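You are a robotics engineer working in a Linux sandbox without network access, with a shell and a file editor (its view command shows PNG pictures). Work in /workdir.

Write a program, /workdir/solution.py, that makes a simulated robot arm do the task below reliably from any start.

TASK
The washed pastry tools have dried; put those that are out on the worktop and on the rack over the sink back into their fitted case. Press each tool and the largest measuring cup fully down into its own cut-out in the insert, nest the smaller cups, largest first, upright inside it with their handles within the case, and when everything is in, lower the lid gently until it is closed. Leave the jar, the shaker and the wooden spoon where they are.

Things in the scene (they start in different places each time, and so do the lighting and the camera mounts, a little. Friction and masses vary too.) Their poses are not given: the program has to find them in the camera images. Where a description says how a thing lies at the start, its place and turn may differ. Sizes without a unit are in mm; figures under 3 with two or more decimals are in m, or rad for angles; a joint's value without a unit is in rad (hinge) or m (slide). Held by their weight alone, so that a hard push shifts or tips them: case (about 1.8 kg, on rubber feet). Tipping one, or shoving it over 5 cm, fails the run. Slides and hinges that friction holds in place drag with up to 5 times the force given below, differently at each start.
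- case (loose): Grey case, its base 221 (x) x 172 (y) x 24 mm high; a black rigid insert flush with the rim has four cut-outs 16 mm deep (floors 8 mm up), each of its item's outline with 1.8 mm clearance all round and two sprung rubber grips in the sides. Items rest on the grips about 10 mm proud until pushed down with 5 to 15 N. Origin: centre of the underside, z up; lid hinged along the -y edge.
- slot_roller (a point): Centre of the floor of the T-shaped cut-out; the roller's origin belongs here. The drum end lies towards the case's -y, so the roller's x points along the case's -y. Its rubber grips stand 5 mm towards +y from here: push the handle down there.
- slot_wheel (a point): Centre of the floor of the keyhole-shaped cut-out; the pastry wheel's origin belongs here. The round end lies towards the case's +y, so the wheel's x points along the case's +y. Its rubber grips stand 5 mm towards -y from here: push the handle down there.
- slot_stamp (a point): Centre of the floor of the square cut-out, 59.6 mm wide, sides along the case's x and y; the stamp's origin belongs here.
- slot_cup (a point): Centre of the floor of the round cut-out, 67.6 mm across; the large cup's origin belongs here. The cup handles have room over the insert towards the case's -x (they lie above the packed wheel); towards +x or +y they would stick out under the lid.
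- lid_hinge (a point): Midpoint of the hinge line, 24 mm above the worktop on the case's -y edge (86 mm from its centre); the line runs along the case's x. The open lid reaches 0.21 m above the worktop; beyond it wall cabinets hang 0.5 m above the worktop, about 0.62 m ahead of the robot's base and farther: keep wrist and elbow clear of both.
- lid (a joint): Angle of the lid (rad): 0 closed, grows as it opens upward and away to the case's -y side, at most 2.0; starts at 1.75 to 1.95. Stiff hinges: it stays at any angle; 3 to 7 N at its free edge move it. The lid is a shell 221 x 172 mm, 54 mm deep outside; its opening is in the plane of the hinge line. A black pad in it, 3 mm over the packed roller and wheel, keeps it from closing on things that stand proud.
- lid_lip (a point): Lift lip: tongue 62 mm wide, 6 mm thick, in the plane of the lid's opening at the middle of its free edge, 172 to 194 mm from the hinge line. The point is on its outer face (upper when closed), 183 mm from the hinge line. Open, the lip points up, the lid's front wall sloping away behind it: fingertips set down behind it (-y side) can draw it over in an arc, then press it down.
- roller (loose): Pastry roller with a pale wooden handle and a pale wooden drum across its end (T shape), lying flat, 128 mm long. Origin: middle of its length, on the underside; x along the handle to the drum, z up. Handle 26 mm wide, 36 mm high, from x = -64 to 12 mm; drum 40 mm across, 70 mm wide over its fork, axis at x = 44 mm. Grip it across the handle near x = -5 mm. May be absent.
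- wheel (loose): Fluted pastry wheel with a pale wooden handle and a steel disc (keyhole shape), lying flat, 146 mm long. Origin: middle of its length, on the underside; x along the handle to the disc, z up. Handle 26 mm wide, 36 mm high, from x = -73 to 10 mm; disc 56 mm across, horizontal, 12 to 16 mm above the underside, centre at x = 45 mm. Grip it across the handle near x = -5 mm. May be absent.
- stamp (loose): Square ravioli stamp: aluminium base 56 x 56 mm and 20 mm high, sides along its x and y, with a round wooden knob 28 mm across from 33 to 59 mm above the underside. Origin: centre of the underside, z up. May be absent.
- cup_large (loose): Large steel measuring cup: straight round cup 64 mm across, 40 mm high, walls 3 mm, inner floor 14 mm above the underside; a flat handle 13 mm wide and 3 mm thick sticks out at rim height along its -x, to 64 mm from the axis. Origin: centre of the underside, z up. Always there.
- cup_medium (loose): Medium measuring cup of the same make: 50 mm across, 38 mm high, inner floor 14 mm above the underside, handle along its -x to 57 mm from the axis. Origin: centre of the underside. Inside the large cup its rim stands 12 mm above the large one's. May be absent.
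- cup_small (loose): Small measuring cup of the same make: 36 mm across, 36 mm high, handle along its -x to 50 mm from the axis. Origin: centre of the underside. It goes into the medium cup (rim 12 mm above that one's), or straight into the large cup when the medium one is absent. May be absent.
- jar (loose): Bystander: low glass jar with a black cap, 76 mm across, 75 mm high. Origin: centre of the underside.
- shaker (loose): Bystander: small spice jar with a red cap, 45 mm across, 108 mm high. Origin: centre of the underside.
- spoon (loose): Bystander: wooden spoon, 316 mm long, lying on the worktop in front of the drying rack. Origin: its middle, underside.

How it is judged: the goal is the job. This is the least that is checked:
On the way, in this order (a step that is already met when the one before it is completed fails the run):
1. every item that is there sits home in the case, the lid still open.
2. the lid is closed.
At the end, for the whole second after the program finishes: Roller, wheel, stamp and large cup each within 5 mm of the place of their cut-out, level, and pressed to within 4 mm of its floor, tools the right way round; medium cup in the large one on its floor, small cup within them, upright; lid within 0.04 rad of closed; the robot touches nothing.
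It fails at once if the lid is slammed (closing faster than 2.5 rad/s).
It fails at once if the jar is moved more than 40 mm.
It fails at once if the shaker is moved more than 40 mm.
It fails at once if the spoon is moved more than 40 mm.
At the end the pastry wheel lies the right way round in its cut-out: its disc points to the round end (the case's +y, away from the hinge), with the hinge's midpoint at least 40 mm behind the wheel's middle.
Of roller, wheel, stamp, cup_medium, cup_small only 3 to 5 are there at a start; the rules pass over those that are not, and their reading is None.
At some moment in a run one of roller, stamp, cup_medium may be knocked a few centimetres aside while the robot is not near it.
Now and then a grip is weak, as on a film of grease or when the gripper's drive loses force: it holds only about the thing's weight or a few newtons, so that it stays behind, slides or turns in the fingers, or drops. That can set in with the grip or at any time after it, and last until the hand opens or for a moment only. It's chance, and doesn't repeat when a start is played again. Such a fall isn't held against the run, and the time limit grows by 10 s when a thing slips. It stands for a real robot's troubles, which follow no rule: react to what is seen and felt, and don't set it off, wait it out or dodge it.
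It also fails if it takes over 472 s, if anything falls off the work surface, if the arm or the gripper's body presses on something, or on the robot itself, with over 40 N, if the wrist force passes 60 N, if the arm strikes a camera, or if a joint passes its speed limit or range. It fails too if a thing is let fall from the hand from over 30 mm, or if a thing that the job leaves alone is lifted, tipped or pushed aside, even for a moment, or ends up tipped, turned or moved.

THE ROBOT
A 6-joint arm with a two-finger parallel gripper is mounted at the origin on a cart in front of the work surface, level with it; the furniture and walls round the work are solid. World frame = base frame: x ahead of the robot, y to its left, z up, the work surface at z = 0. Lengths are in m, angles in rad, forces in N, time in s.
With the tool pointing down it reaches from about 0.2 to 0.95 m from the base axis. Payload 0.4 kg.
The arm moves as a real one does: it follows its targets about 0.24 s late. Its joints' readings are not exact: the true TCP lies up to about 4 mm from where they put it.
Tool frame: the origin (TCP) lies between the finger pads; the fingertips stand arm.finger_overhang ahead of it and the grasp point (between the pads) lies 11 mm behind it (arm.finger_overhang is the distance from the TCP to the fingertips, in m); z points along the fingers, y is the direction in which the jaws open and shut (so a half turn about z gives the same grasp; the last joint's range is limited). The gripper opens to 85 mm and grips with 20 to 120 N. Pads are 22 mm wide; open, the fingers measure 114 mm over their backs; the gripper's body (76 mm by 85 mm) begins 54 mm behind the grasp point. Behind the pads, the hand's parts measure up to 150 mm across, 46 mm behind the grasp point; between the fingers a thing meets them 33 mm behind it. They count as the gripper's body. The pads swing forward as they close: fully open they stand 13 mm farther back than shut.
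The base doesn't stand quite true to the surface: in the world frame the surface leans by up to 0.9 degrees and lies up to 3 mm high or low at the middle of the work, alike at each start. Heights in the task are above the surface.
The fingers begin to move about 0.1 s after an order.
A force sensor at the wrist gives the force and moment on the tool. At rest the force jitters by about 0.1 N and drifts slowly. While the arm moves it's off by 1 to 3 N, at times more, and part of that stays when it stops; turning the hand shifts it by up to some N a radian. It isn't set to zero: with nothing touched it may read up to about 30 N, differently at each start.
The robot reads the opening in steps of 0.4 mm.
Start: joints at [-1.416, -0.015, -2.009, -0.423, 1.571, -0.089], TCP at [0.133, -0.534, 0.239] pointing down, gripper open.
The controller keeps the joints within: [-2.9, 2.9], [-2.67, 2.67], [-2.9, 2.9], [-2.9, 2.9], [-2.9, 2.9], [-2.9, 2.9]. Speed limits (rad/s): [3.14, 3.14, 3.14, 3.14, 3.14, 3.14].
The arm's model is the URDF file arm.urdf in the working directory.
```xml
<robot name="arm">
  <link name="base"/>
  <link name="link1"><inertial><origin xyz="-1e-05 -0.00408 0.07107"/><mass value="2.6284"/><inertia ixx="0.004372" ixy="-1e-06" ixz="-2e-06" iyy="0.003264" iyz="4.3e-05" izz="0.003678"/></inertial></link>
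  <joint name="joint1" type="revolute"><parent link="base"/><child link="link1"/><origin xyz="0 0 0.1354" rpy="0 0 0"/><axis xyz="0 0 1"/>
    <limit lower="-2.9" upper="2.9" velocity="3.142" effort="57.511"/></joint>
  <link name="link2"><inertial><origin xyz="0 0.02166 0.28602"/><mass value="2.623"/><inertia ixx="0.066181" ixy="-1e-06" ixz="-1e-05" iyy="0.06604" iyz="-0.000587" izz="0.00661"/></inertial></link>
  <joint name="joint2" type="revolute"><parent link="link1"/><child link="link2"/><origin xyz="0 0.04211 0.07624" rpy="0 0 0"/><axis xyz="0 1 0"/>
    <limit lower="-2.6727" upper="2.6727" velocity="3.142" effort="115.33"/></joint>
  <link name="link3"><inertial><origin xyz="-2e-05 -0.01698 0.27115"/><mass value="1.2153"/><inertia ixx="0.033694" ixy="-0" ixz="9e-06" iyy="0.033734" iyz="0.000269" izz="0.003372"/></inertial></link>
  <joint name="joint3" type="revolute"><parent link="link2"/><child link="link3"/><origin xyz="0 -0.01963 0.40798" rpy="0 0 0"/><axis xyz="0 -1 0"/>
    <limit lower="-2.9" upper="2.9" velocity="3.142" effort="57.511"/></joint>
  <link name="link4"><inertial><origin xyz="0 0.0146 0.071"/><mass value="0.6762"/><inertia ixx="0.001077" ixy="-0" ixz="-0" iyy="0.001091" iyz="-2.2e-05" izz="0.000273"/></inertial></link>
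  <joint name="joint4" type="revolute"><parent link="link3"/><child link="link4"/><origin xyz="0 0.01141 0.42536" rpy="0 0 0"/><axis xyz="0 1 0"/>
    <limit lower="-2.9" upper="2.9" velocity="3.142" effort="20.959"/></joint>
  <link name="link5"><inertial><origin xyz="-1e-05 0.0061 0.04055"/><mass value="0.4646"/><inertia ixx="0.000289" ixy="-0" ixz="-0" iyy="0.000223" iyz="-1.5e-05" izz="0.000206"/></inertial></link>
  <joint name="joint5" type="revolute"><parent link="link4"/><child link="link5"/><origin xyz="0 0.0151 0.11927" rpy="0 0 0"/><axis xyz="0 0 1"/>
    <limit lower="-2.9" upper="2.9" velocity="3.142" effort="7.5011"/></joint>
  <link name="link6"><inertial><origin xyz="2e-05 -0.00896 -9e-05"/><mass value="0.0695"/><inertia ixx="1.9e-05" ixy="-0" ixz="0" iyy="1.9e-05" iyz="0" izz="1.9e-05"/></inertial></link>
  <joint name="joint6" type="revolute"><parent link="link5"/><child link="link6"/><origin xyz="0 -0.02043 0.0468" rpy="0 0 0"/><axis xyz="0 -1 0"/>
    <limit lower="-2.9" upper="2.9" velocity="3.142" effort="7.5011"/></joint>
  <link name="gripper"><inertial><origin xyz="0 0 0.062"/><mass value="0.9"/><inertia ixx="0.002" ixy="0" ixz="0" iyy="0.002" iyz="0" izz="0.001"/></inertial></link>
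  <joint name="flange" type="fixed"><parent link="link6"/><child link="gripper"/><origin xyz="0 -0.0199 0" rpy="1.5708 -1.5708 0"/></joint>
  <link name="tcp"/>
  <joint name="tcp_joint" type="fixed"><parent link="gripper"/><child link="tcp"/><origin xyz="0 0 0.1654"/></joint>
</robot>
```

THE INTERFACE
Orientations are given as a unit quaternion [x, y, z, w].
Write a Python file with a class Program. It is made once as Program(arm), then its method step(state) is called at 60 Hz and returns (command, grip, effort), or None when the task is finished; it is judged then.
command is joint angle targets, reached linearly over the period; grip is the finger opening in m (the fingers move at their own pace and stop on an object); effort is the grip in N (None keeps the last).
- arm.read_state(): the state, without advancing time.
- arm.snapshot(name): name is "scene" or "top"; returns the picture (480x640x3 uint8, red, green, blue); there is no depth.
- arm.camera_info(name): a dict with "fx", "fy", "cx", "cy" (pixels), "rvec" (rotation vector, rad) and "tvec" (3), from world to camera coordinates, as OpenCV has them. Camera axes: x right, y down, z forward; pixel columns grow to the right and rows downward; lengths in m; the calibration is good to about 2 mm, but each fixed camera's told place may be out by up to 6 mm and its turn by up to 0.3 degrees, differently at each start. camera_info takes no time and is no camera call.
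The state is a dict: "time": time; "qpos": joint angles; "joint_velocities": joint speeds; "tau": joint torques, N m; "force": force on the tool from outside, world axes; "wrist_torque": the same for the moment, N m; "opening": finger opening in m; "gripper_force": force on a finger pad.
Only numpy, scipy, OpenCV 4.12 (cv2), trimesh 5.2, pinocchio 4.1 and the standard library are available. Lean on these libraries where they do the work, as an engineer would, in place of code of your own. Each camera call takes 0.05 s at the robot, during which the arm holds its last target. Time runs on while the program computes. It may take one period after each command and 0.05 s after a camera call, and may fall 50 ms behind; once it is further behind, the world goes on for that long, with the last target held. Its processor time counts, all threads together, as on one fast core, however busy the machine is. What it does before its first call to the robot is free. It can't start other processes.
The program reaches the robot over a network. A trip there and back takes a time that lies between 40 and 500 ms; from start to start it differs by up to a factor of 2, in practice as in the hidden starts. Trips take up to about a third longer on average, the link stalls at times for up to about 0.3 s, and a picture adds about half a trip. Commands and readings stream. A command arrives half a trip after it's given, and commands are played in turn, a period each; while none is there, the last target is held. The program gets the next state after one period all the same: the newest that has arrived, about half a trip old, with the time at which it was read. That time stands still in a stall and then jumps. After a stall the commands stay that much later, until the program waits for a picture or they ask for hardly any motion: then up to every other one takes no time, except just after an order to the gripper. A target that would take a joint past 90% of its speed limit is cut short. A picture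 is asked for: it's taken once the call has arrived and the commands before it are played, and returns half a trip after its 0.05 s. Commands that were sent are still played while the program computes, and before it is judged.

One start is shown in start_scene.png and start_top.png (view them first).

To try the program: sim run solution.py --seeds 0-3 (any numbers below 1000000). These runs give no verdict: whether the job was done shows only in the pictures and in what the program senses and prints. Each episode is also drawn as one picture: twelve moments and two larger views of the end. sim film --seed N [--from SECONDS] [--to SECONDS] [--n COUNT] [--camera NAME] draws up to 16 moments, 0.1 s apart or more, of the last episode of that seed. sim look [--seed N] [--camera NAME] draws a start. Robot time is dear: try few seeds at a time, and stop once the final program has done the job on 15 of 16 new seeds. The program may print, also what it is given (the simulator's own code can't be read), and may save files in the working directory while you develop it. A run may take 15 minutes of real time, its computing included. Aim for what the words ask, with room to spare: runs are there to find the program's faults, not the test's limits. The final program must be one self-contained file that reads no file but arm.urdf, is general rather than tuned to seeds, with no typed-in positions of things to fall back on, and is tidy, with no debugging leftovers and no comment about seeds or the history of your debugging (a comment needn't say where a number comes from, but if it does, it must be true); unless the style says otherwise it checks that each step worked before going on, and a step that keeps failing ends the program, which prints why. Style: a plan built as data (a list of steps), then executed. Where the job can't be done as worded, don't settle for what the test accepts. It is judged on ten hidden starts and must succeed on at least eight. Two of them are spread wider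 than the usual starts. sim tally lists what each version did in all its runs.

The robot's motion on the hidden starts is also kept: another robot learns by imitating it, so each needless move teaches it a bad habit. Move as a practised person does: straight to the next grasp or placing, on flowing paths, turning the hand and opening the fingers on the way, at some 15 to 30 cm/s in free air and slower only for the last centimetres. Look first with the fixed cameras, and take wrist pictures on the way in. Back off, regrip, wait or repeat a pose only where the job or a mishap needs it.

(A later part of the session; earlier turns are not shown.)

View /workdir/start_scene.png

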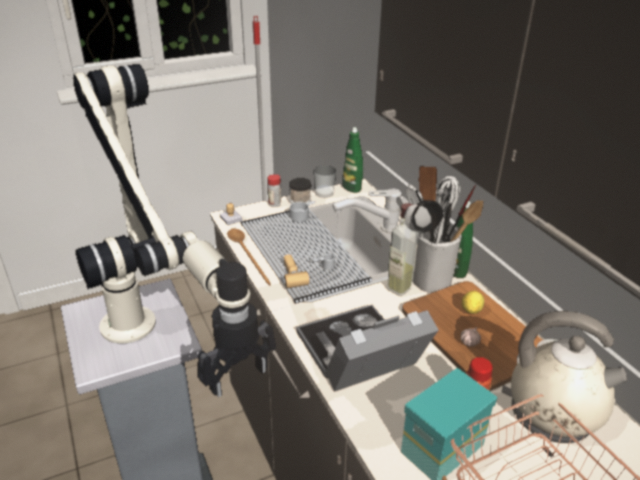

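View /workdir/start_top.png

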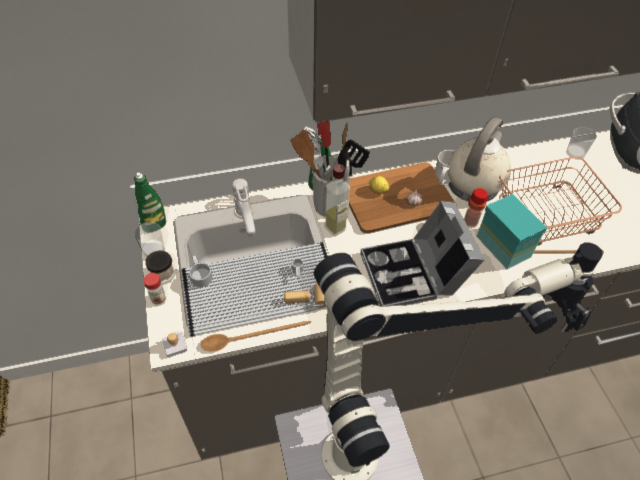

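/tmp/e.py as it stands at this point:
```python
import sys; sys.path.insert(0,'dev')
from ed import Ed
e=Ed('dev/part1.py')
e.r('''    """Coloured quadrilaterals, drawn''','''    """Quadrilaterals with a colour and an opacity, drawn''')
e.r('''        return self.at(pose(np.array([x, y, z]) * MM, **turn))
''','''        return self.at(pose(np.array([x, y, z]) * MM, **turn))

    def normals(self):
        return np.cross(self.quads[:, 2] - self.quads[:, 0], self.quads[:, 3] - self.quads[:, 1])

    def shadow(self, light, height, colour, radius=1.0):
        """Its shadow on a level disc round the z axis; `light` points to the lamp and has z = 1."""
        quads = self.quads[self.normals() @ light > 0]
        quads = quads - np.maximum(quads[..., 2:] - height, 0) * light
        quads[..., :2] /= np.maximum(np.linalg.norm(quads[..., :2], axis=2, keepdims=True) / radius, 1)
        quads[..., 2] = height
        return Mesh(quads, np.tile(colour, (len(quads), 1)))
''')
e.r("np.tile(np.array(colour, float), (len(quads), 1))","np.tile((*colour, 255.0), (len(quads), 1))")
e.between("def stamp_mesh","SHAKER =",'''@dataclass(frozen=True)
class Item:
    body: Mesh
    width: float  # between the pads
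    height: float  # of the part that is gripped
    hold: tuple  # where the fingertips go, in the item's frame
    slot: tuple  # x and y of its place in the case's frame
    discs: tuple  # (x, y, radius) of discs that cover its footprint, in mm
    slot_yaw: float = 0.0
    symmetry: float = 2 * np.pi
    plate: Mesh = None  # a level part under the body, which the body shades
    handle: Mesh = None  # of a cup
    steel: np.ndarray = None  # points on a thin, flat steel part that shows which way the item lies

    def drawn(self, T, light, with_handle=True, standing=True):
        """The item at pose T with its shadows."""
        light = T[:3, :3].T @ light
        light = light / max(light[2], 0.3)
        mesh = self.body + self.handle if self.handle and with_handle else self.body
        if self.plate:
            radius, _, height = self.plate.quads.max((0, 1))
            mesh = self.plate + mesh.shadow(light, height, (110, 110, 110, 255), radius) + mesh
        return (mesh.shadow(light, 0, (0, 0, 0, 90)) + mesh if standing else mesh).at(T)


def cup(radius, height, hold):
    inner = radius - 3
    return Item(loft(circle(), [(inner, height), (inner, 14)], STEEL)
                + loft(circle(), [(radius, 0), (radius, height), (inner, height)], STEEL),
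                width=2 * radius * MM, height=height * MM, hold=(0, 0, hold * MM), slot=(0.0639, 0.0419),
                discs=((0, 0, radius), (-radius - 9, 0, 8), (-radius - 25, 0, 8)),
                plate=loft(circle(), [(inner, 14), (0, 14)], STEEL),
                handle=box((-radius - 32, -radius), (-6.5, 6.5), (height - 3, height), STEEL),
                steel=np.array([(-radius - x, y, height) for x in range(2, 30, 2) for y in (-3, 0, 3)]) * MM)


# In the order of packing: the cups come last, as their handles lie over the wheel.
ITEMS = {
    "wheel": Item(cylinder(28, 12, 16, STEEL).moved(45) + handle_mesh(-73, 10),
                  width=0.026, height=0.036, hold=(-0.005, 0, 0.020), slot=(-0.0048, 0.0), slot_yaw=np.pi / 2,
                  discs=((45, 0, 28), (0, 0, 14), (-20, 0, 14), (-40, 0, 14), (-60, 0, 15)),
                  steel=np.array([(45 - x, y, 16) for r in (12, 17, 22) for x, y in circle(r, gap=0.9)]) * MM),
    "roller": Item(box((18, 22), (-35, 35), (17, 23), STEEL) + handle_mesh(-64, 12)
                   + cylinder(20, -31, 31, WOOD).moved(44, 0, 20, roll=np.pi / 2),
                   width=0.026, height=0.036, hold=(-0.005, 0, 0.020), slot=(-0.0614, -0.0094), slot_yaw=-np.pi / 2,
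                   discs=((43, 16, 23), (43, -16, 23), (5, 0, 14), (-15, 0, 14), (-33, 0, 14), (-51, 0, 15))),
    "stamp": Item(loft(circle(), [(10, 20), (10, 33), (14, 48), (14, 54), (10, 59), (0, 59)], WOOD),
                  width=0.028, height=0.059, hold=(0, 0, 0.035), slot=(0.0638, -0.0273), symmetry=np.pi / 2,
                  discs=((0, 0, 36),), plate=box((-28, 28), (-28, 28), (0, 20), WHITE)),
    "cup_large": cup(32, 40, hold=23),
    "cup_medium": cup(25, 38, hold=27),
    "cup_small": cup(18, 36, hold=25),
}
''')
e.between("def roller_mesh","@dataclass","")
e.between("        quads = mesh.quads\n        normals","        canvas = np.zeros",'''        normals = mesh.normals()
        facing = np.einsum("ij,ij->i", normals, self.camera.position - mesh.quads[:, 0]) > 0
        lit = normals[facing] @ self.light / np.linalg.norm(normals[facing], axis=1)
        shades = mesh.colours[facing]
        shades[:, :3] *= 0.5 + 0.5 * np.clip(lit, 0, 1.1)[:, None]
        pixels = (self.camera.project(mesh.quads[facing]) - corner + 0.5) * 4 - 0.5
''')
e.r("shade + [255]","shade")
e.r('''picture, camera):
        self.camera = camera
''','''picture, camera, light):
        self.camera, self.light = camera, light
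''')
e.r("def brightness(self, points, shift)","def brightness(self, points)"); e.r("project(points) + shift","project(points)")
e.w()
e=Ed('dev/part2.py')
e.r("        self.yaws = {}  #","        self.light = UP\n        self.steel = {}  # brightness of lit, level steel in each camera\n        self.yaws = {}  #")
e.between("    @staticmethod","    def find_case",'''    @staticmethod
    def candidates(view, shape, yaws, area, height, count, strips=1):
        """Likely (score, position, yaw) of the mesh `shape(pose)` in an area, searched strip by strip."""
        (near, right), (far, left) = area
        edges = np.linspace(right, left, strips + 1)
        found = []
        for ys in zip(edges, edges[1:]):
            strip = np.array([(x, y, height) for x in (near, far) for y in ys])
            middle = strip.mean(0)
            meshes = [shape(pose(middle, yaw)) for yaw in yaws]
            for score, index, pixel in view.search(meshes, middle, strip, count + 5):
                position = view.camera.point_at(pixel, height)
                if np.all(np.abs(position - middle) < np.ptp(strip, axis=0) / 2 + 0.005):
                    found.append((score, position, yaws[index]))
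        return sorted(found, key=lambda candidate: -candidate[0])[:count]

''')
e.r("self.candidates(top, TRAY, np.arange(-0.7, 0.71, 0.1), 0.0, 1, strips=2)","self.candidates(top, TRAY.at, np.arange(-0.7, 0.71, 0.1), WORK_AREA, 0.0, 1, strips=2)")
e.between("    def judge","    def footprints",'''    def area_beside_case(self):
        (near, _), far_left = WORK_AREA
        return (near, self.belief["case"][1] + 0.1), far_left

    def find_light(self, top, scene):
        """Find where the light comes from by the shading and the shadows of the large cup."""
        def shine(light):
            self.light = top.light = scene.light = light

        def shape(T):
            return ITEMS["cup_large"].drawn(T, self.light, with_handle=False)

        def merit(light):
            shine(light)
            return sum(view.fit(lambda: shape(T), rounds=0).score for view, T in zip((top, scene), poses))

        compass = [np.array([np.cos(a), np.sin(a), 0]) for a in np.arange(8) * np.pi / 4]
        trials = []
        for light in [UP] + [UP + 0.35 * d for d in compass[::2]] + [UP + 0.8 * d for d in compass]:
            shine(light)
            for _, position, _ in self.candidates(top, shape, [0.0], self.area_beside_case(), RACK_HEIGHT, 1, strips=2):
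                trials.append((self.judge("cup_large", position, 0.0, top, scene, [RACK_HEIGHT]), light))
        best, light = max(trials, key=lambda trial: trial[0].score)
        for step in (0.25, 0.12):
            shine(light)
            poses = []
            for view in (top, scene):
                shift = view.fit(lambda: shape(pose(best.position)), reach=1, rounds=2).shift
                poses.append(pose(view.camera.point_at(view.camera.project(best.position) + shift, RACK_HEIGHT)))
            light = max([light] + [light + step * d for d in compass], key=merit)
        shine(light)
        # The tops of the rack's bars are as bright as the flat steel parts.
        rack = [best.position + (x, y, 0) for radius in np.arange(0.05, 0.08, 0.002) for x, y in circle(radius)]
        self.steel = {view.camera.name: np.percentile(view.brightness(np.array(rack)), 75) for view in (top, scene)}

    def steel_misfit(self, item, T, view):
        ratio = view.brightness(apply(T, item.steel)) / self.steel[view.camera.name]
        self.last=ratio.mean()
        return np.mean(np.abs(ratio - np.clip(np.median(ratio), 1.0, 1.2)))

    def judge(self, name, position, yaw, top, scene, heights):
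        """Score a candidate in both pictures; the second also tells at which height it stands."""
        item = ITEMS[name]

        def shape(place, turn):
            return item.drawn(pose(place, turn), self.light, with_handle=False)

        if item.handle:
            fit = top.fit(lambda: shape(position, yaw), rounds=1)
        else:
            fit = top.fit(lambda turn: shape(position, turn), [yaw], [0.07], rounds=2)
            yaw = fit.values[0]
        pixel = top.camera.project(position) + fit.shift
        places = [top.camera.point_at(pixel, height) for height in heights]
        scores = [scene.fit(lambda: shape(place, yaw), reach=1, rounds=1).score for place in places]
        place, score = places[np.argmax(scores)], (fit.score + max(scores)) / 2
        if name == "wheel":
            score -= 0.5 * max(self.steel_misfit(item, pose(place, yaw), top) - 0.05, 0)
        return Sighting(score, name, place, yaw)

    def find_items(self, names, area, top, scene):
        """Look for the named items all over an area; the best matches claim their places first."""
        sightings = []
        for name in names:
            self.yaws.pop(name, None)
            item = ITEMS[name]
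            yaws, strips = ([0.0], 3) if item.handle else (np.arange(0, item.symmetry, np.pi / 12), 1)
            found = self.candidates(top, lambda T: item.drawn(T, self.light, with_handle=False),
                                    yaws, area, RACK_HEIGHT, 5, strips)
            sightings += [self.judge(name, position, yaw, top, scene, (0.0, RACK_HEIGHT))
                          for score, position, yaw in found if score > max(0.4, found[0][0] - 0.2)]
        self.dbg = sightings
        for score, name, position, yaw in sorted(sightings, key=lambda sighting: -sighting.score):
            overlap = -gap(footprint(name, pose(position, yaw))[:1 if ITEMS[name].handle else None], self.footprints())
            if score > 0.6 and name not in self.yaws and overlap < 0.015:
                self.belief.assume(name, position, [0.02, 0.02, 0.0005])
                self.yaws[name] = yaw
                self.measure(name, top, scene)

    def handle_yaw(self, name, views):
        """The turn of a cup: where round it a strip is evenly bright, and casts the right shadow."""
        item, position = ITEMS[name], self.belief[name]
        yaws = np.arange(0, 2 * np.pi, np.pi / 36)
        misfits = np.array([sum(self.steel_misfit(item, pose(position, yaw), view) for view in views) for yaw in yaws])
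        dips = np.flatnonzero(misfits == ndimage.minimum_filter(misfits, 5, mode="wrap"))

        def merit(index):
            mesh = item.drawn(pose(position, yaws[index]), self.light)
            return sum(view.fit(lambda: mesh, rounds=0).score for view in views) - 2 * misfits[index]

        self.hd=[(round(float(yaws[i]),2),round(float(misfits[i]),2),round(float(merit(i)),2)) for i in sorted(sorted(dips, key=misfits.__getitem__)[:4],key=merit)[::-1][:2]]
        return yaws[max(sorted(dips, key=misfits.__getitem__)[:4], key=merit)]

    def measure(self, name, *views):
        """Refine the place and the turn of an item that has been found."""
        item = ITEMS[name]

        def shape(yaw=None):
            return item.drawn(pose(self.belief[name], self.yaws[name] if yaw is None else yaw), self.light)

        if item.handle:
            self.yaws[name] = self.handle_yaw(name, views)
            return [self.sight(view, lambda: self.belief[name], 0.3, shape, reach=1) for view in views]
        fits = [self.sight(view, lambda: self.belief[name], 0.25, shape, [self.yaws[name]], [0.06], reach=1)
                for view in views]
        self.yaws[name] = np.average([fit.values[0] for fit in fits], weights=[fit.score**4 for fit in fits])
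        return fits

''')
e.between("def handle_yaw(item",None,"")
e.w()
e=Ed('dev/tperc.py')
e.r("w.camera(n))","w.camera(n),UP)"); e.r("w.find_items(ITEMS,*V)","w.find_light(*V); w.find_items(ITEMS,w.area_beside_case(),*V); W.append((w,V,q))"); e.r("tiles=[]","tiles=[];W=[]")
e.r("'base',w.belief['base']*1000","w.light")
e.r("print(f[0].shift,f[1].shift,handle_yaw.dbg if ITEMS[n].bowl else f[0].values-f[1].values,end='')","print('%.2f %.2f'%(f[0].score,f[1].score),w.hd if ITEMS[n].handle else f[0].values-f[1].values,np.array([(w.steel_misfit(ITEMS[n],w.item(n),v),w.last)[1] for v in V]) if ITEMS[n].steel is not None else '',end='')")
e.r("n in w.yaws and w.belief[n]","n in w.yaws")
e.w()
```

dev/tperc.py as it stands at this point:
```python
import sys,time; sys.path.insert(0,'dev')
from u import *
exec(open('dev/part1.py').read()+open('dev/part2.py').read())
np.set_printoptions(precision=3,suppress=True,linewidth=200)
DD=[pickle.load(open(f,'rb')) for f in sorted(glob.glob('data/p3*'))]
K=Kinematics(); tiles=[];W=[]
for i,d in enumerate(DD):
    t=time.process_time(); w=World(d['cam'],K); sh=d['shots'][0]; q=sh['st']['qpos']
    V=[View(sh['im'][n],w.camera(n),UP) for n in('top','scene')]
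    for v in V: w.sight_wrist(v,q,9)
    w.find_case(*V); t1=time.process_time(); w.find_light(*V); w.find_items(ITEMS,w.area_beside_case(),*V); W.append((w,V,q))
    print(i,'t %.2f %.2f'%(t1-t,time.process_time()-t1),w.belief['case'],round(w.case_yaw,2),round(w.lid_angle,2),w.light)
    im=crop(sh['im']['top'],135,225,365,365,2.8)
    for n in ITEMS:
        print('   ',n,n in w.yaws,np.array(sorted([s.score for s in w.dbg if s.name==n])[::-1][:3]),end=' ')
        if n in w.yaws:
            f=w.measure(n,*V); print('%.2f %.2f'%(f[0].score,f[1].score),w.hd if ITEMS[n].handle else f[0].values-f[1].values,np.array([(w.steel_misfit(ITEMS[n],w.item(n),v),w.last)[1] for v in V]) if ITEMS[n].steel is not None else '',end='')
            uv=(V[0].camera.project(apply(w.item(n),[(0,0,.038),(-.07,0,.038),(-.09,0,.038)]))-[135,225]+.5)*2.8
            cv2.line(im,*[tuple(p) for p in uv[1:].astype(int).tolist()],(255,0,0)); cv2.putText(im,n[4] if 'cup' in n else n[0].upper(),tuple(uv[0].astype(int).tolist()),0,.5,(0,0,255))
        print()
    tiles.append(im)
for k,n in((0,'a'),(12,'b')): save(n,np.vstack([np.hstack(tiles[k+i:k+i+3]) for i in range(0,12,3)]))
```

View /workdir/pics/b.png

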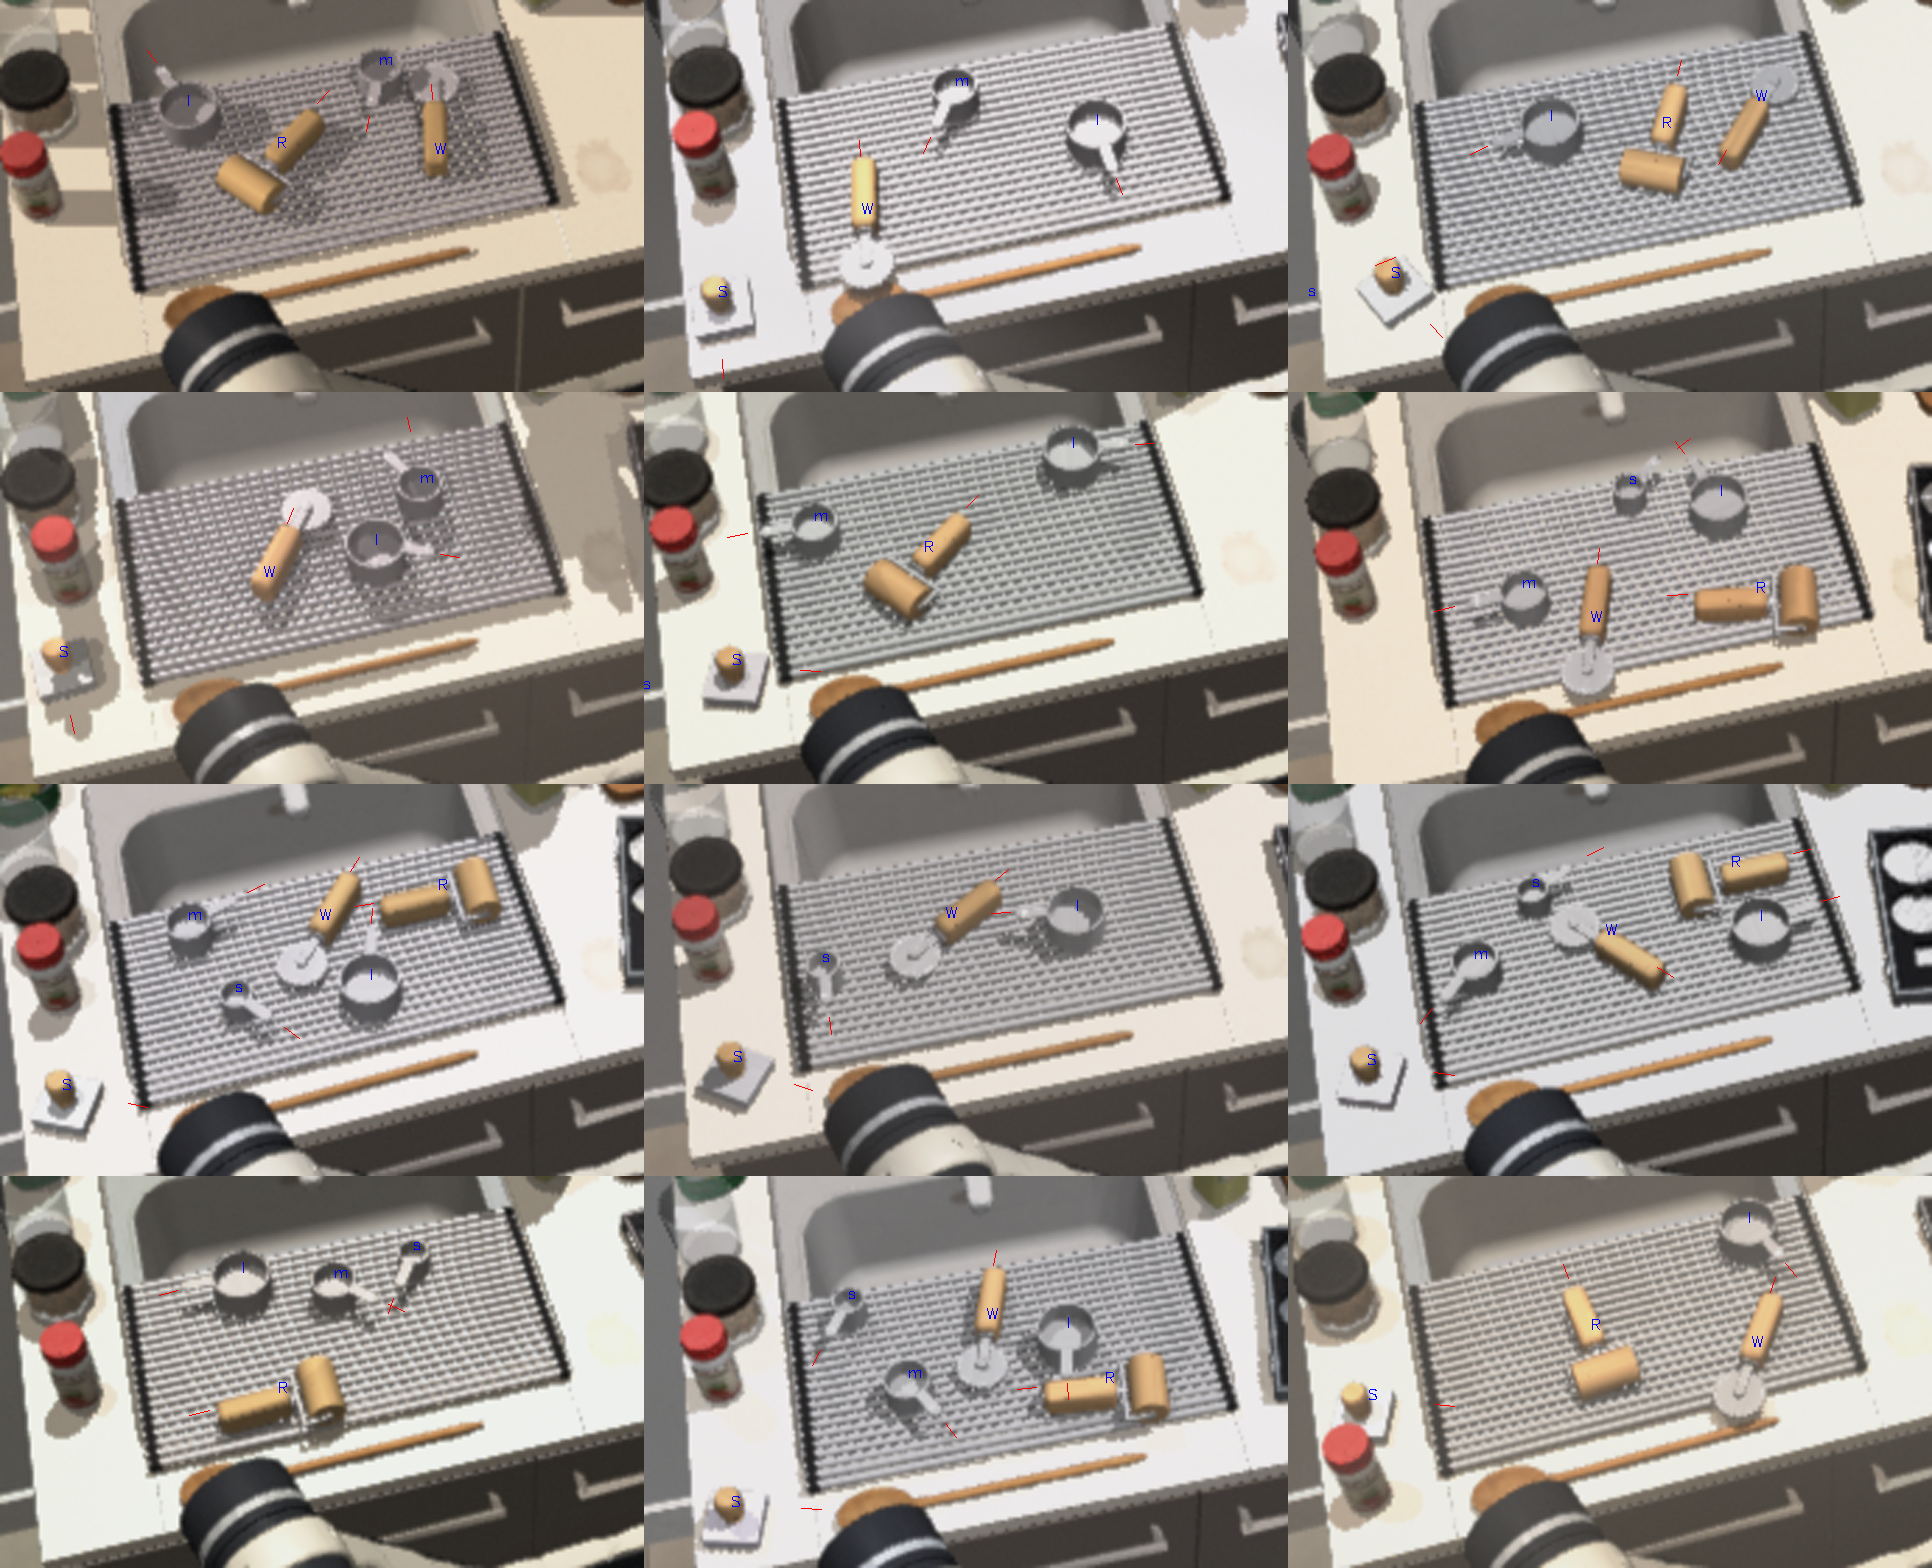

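```bash
cd /workdir; cat > /tmp/b.py <<'E'
src=open('dev/tperc.py').read().replace("for i,d in enumerate(DD):","for i,d in enumerate([DD[k] for k in (0,11,12,15,19,22)]):").split("for k,n in((0")[0]
import io,contextlib
with contextlib.redirect_stdout(io.StringIO()): exec(src)
rows=[]
for w,V,q in W:
    a=[];b=[]
    for n in ('cup_large','cup_small' if 'cup_small' in w.yaws else 'cup_medium','wheel' if 'wheel' in w.yaws else 'roller','stamp' if 'stamp' in w.yaws else 'roller'):
        for v in V:
            R=32 if n in('wheel','roller') else 20
            c=v.camera.project(w.belief[n]+[0,0,.02]).astype(int)-R; s=np.array([2*R,2*R]); p=v.cut(c,s)
            col,cov=v.draw(ITEMS[n].drawn(w.item(n),w.light),c,s)
            a.append(cv2.resize(p,(170,170),interpolation=2)); b.append(cv2.resize(col+(1-cov)*backdrop(p,cov,1),(170,170),interpolation=2))
    rows+=[np.hstack(a),np.hstack(b)]
save('a',np.vstack(rows))
E
OMP_NUM_THREADS=1 python3 /tmp/b.py
```

View /workdir/pics/a.png

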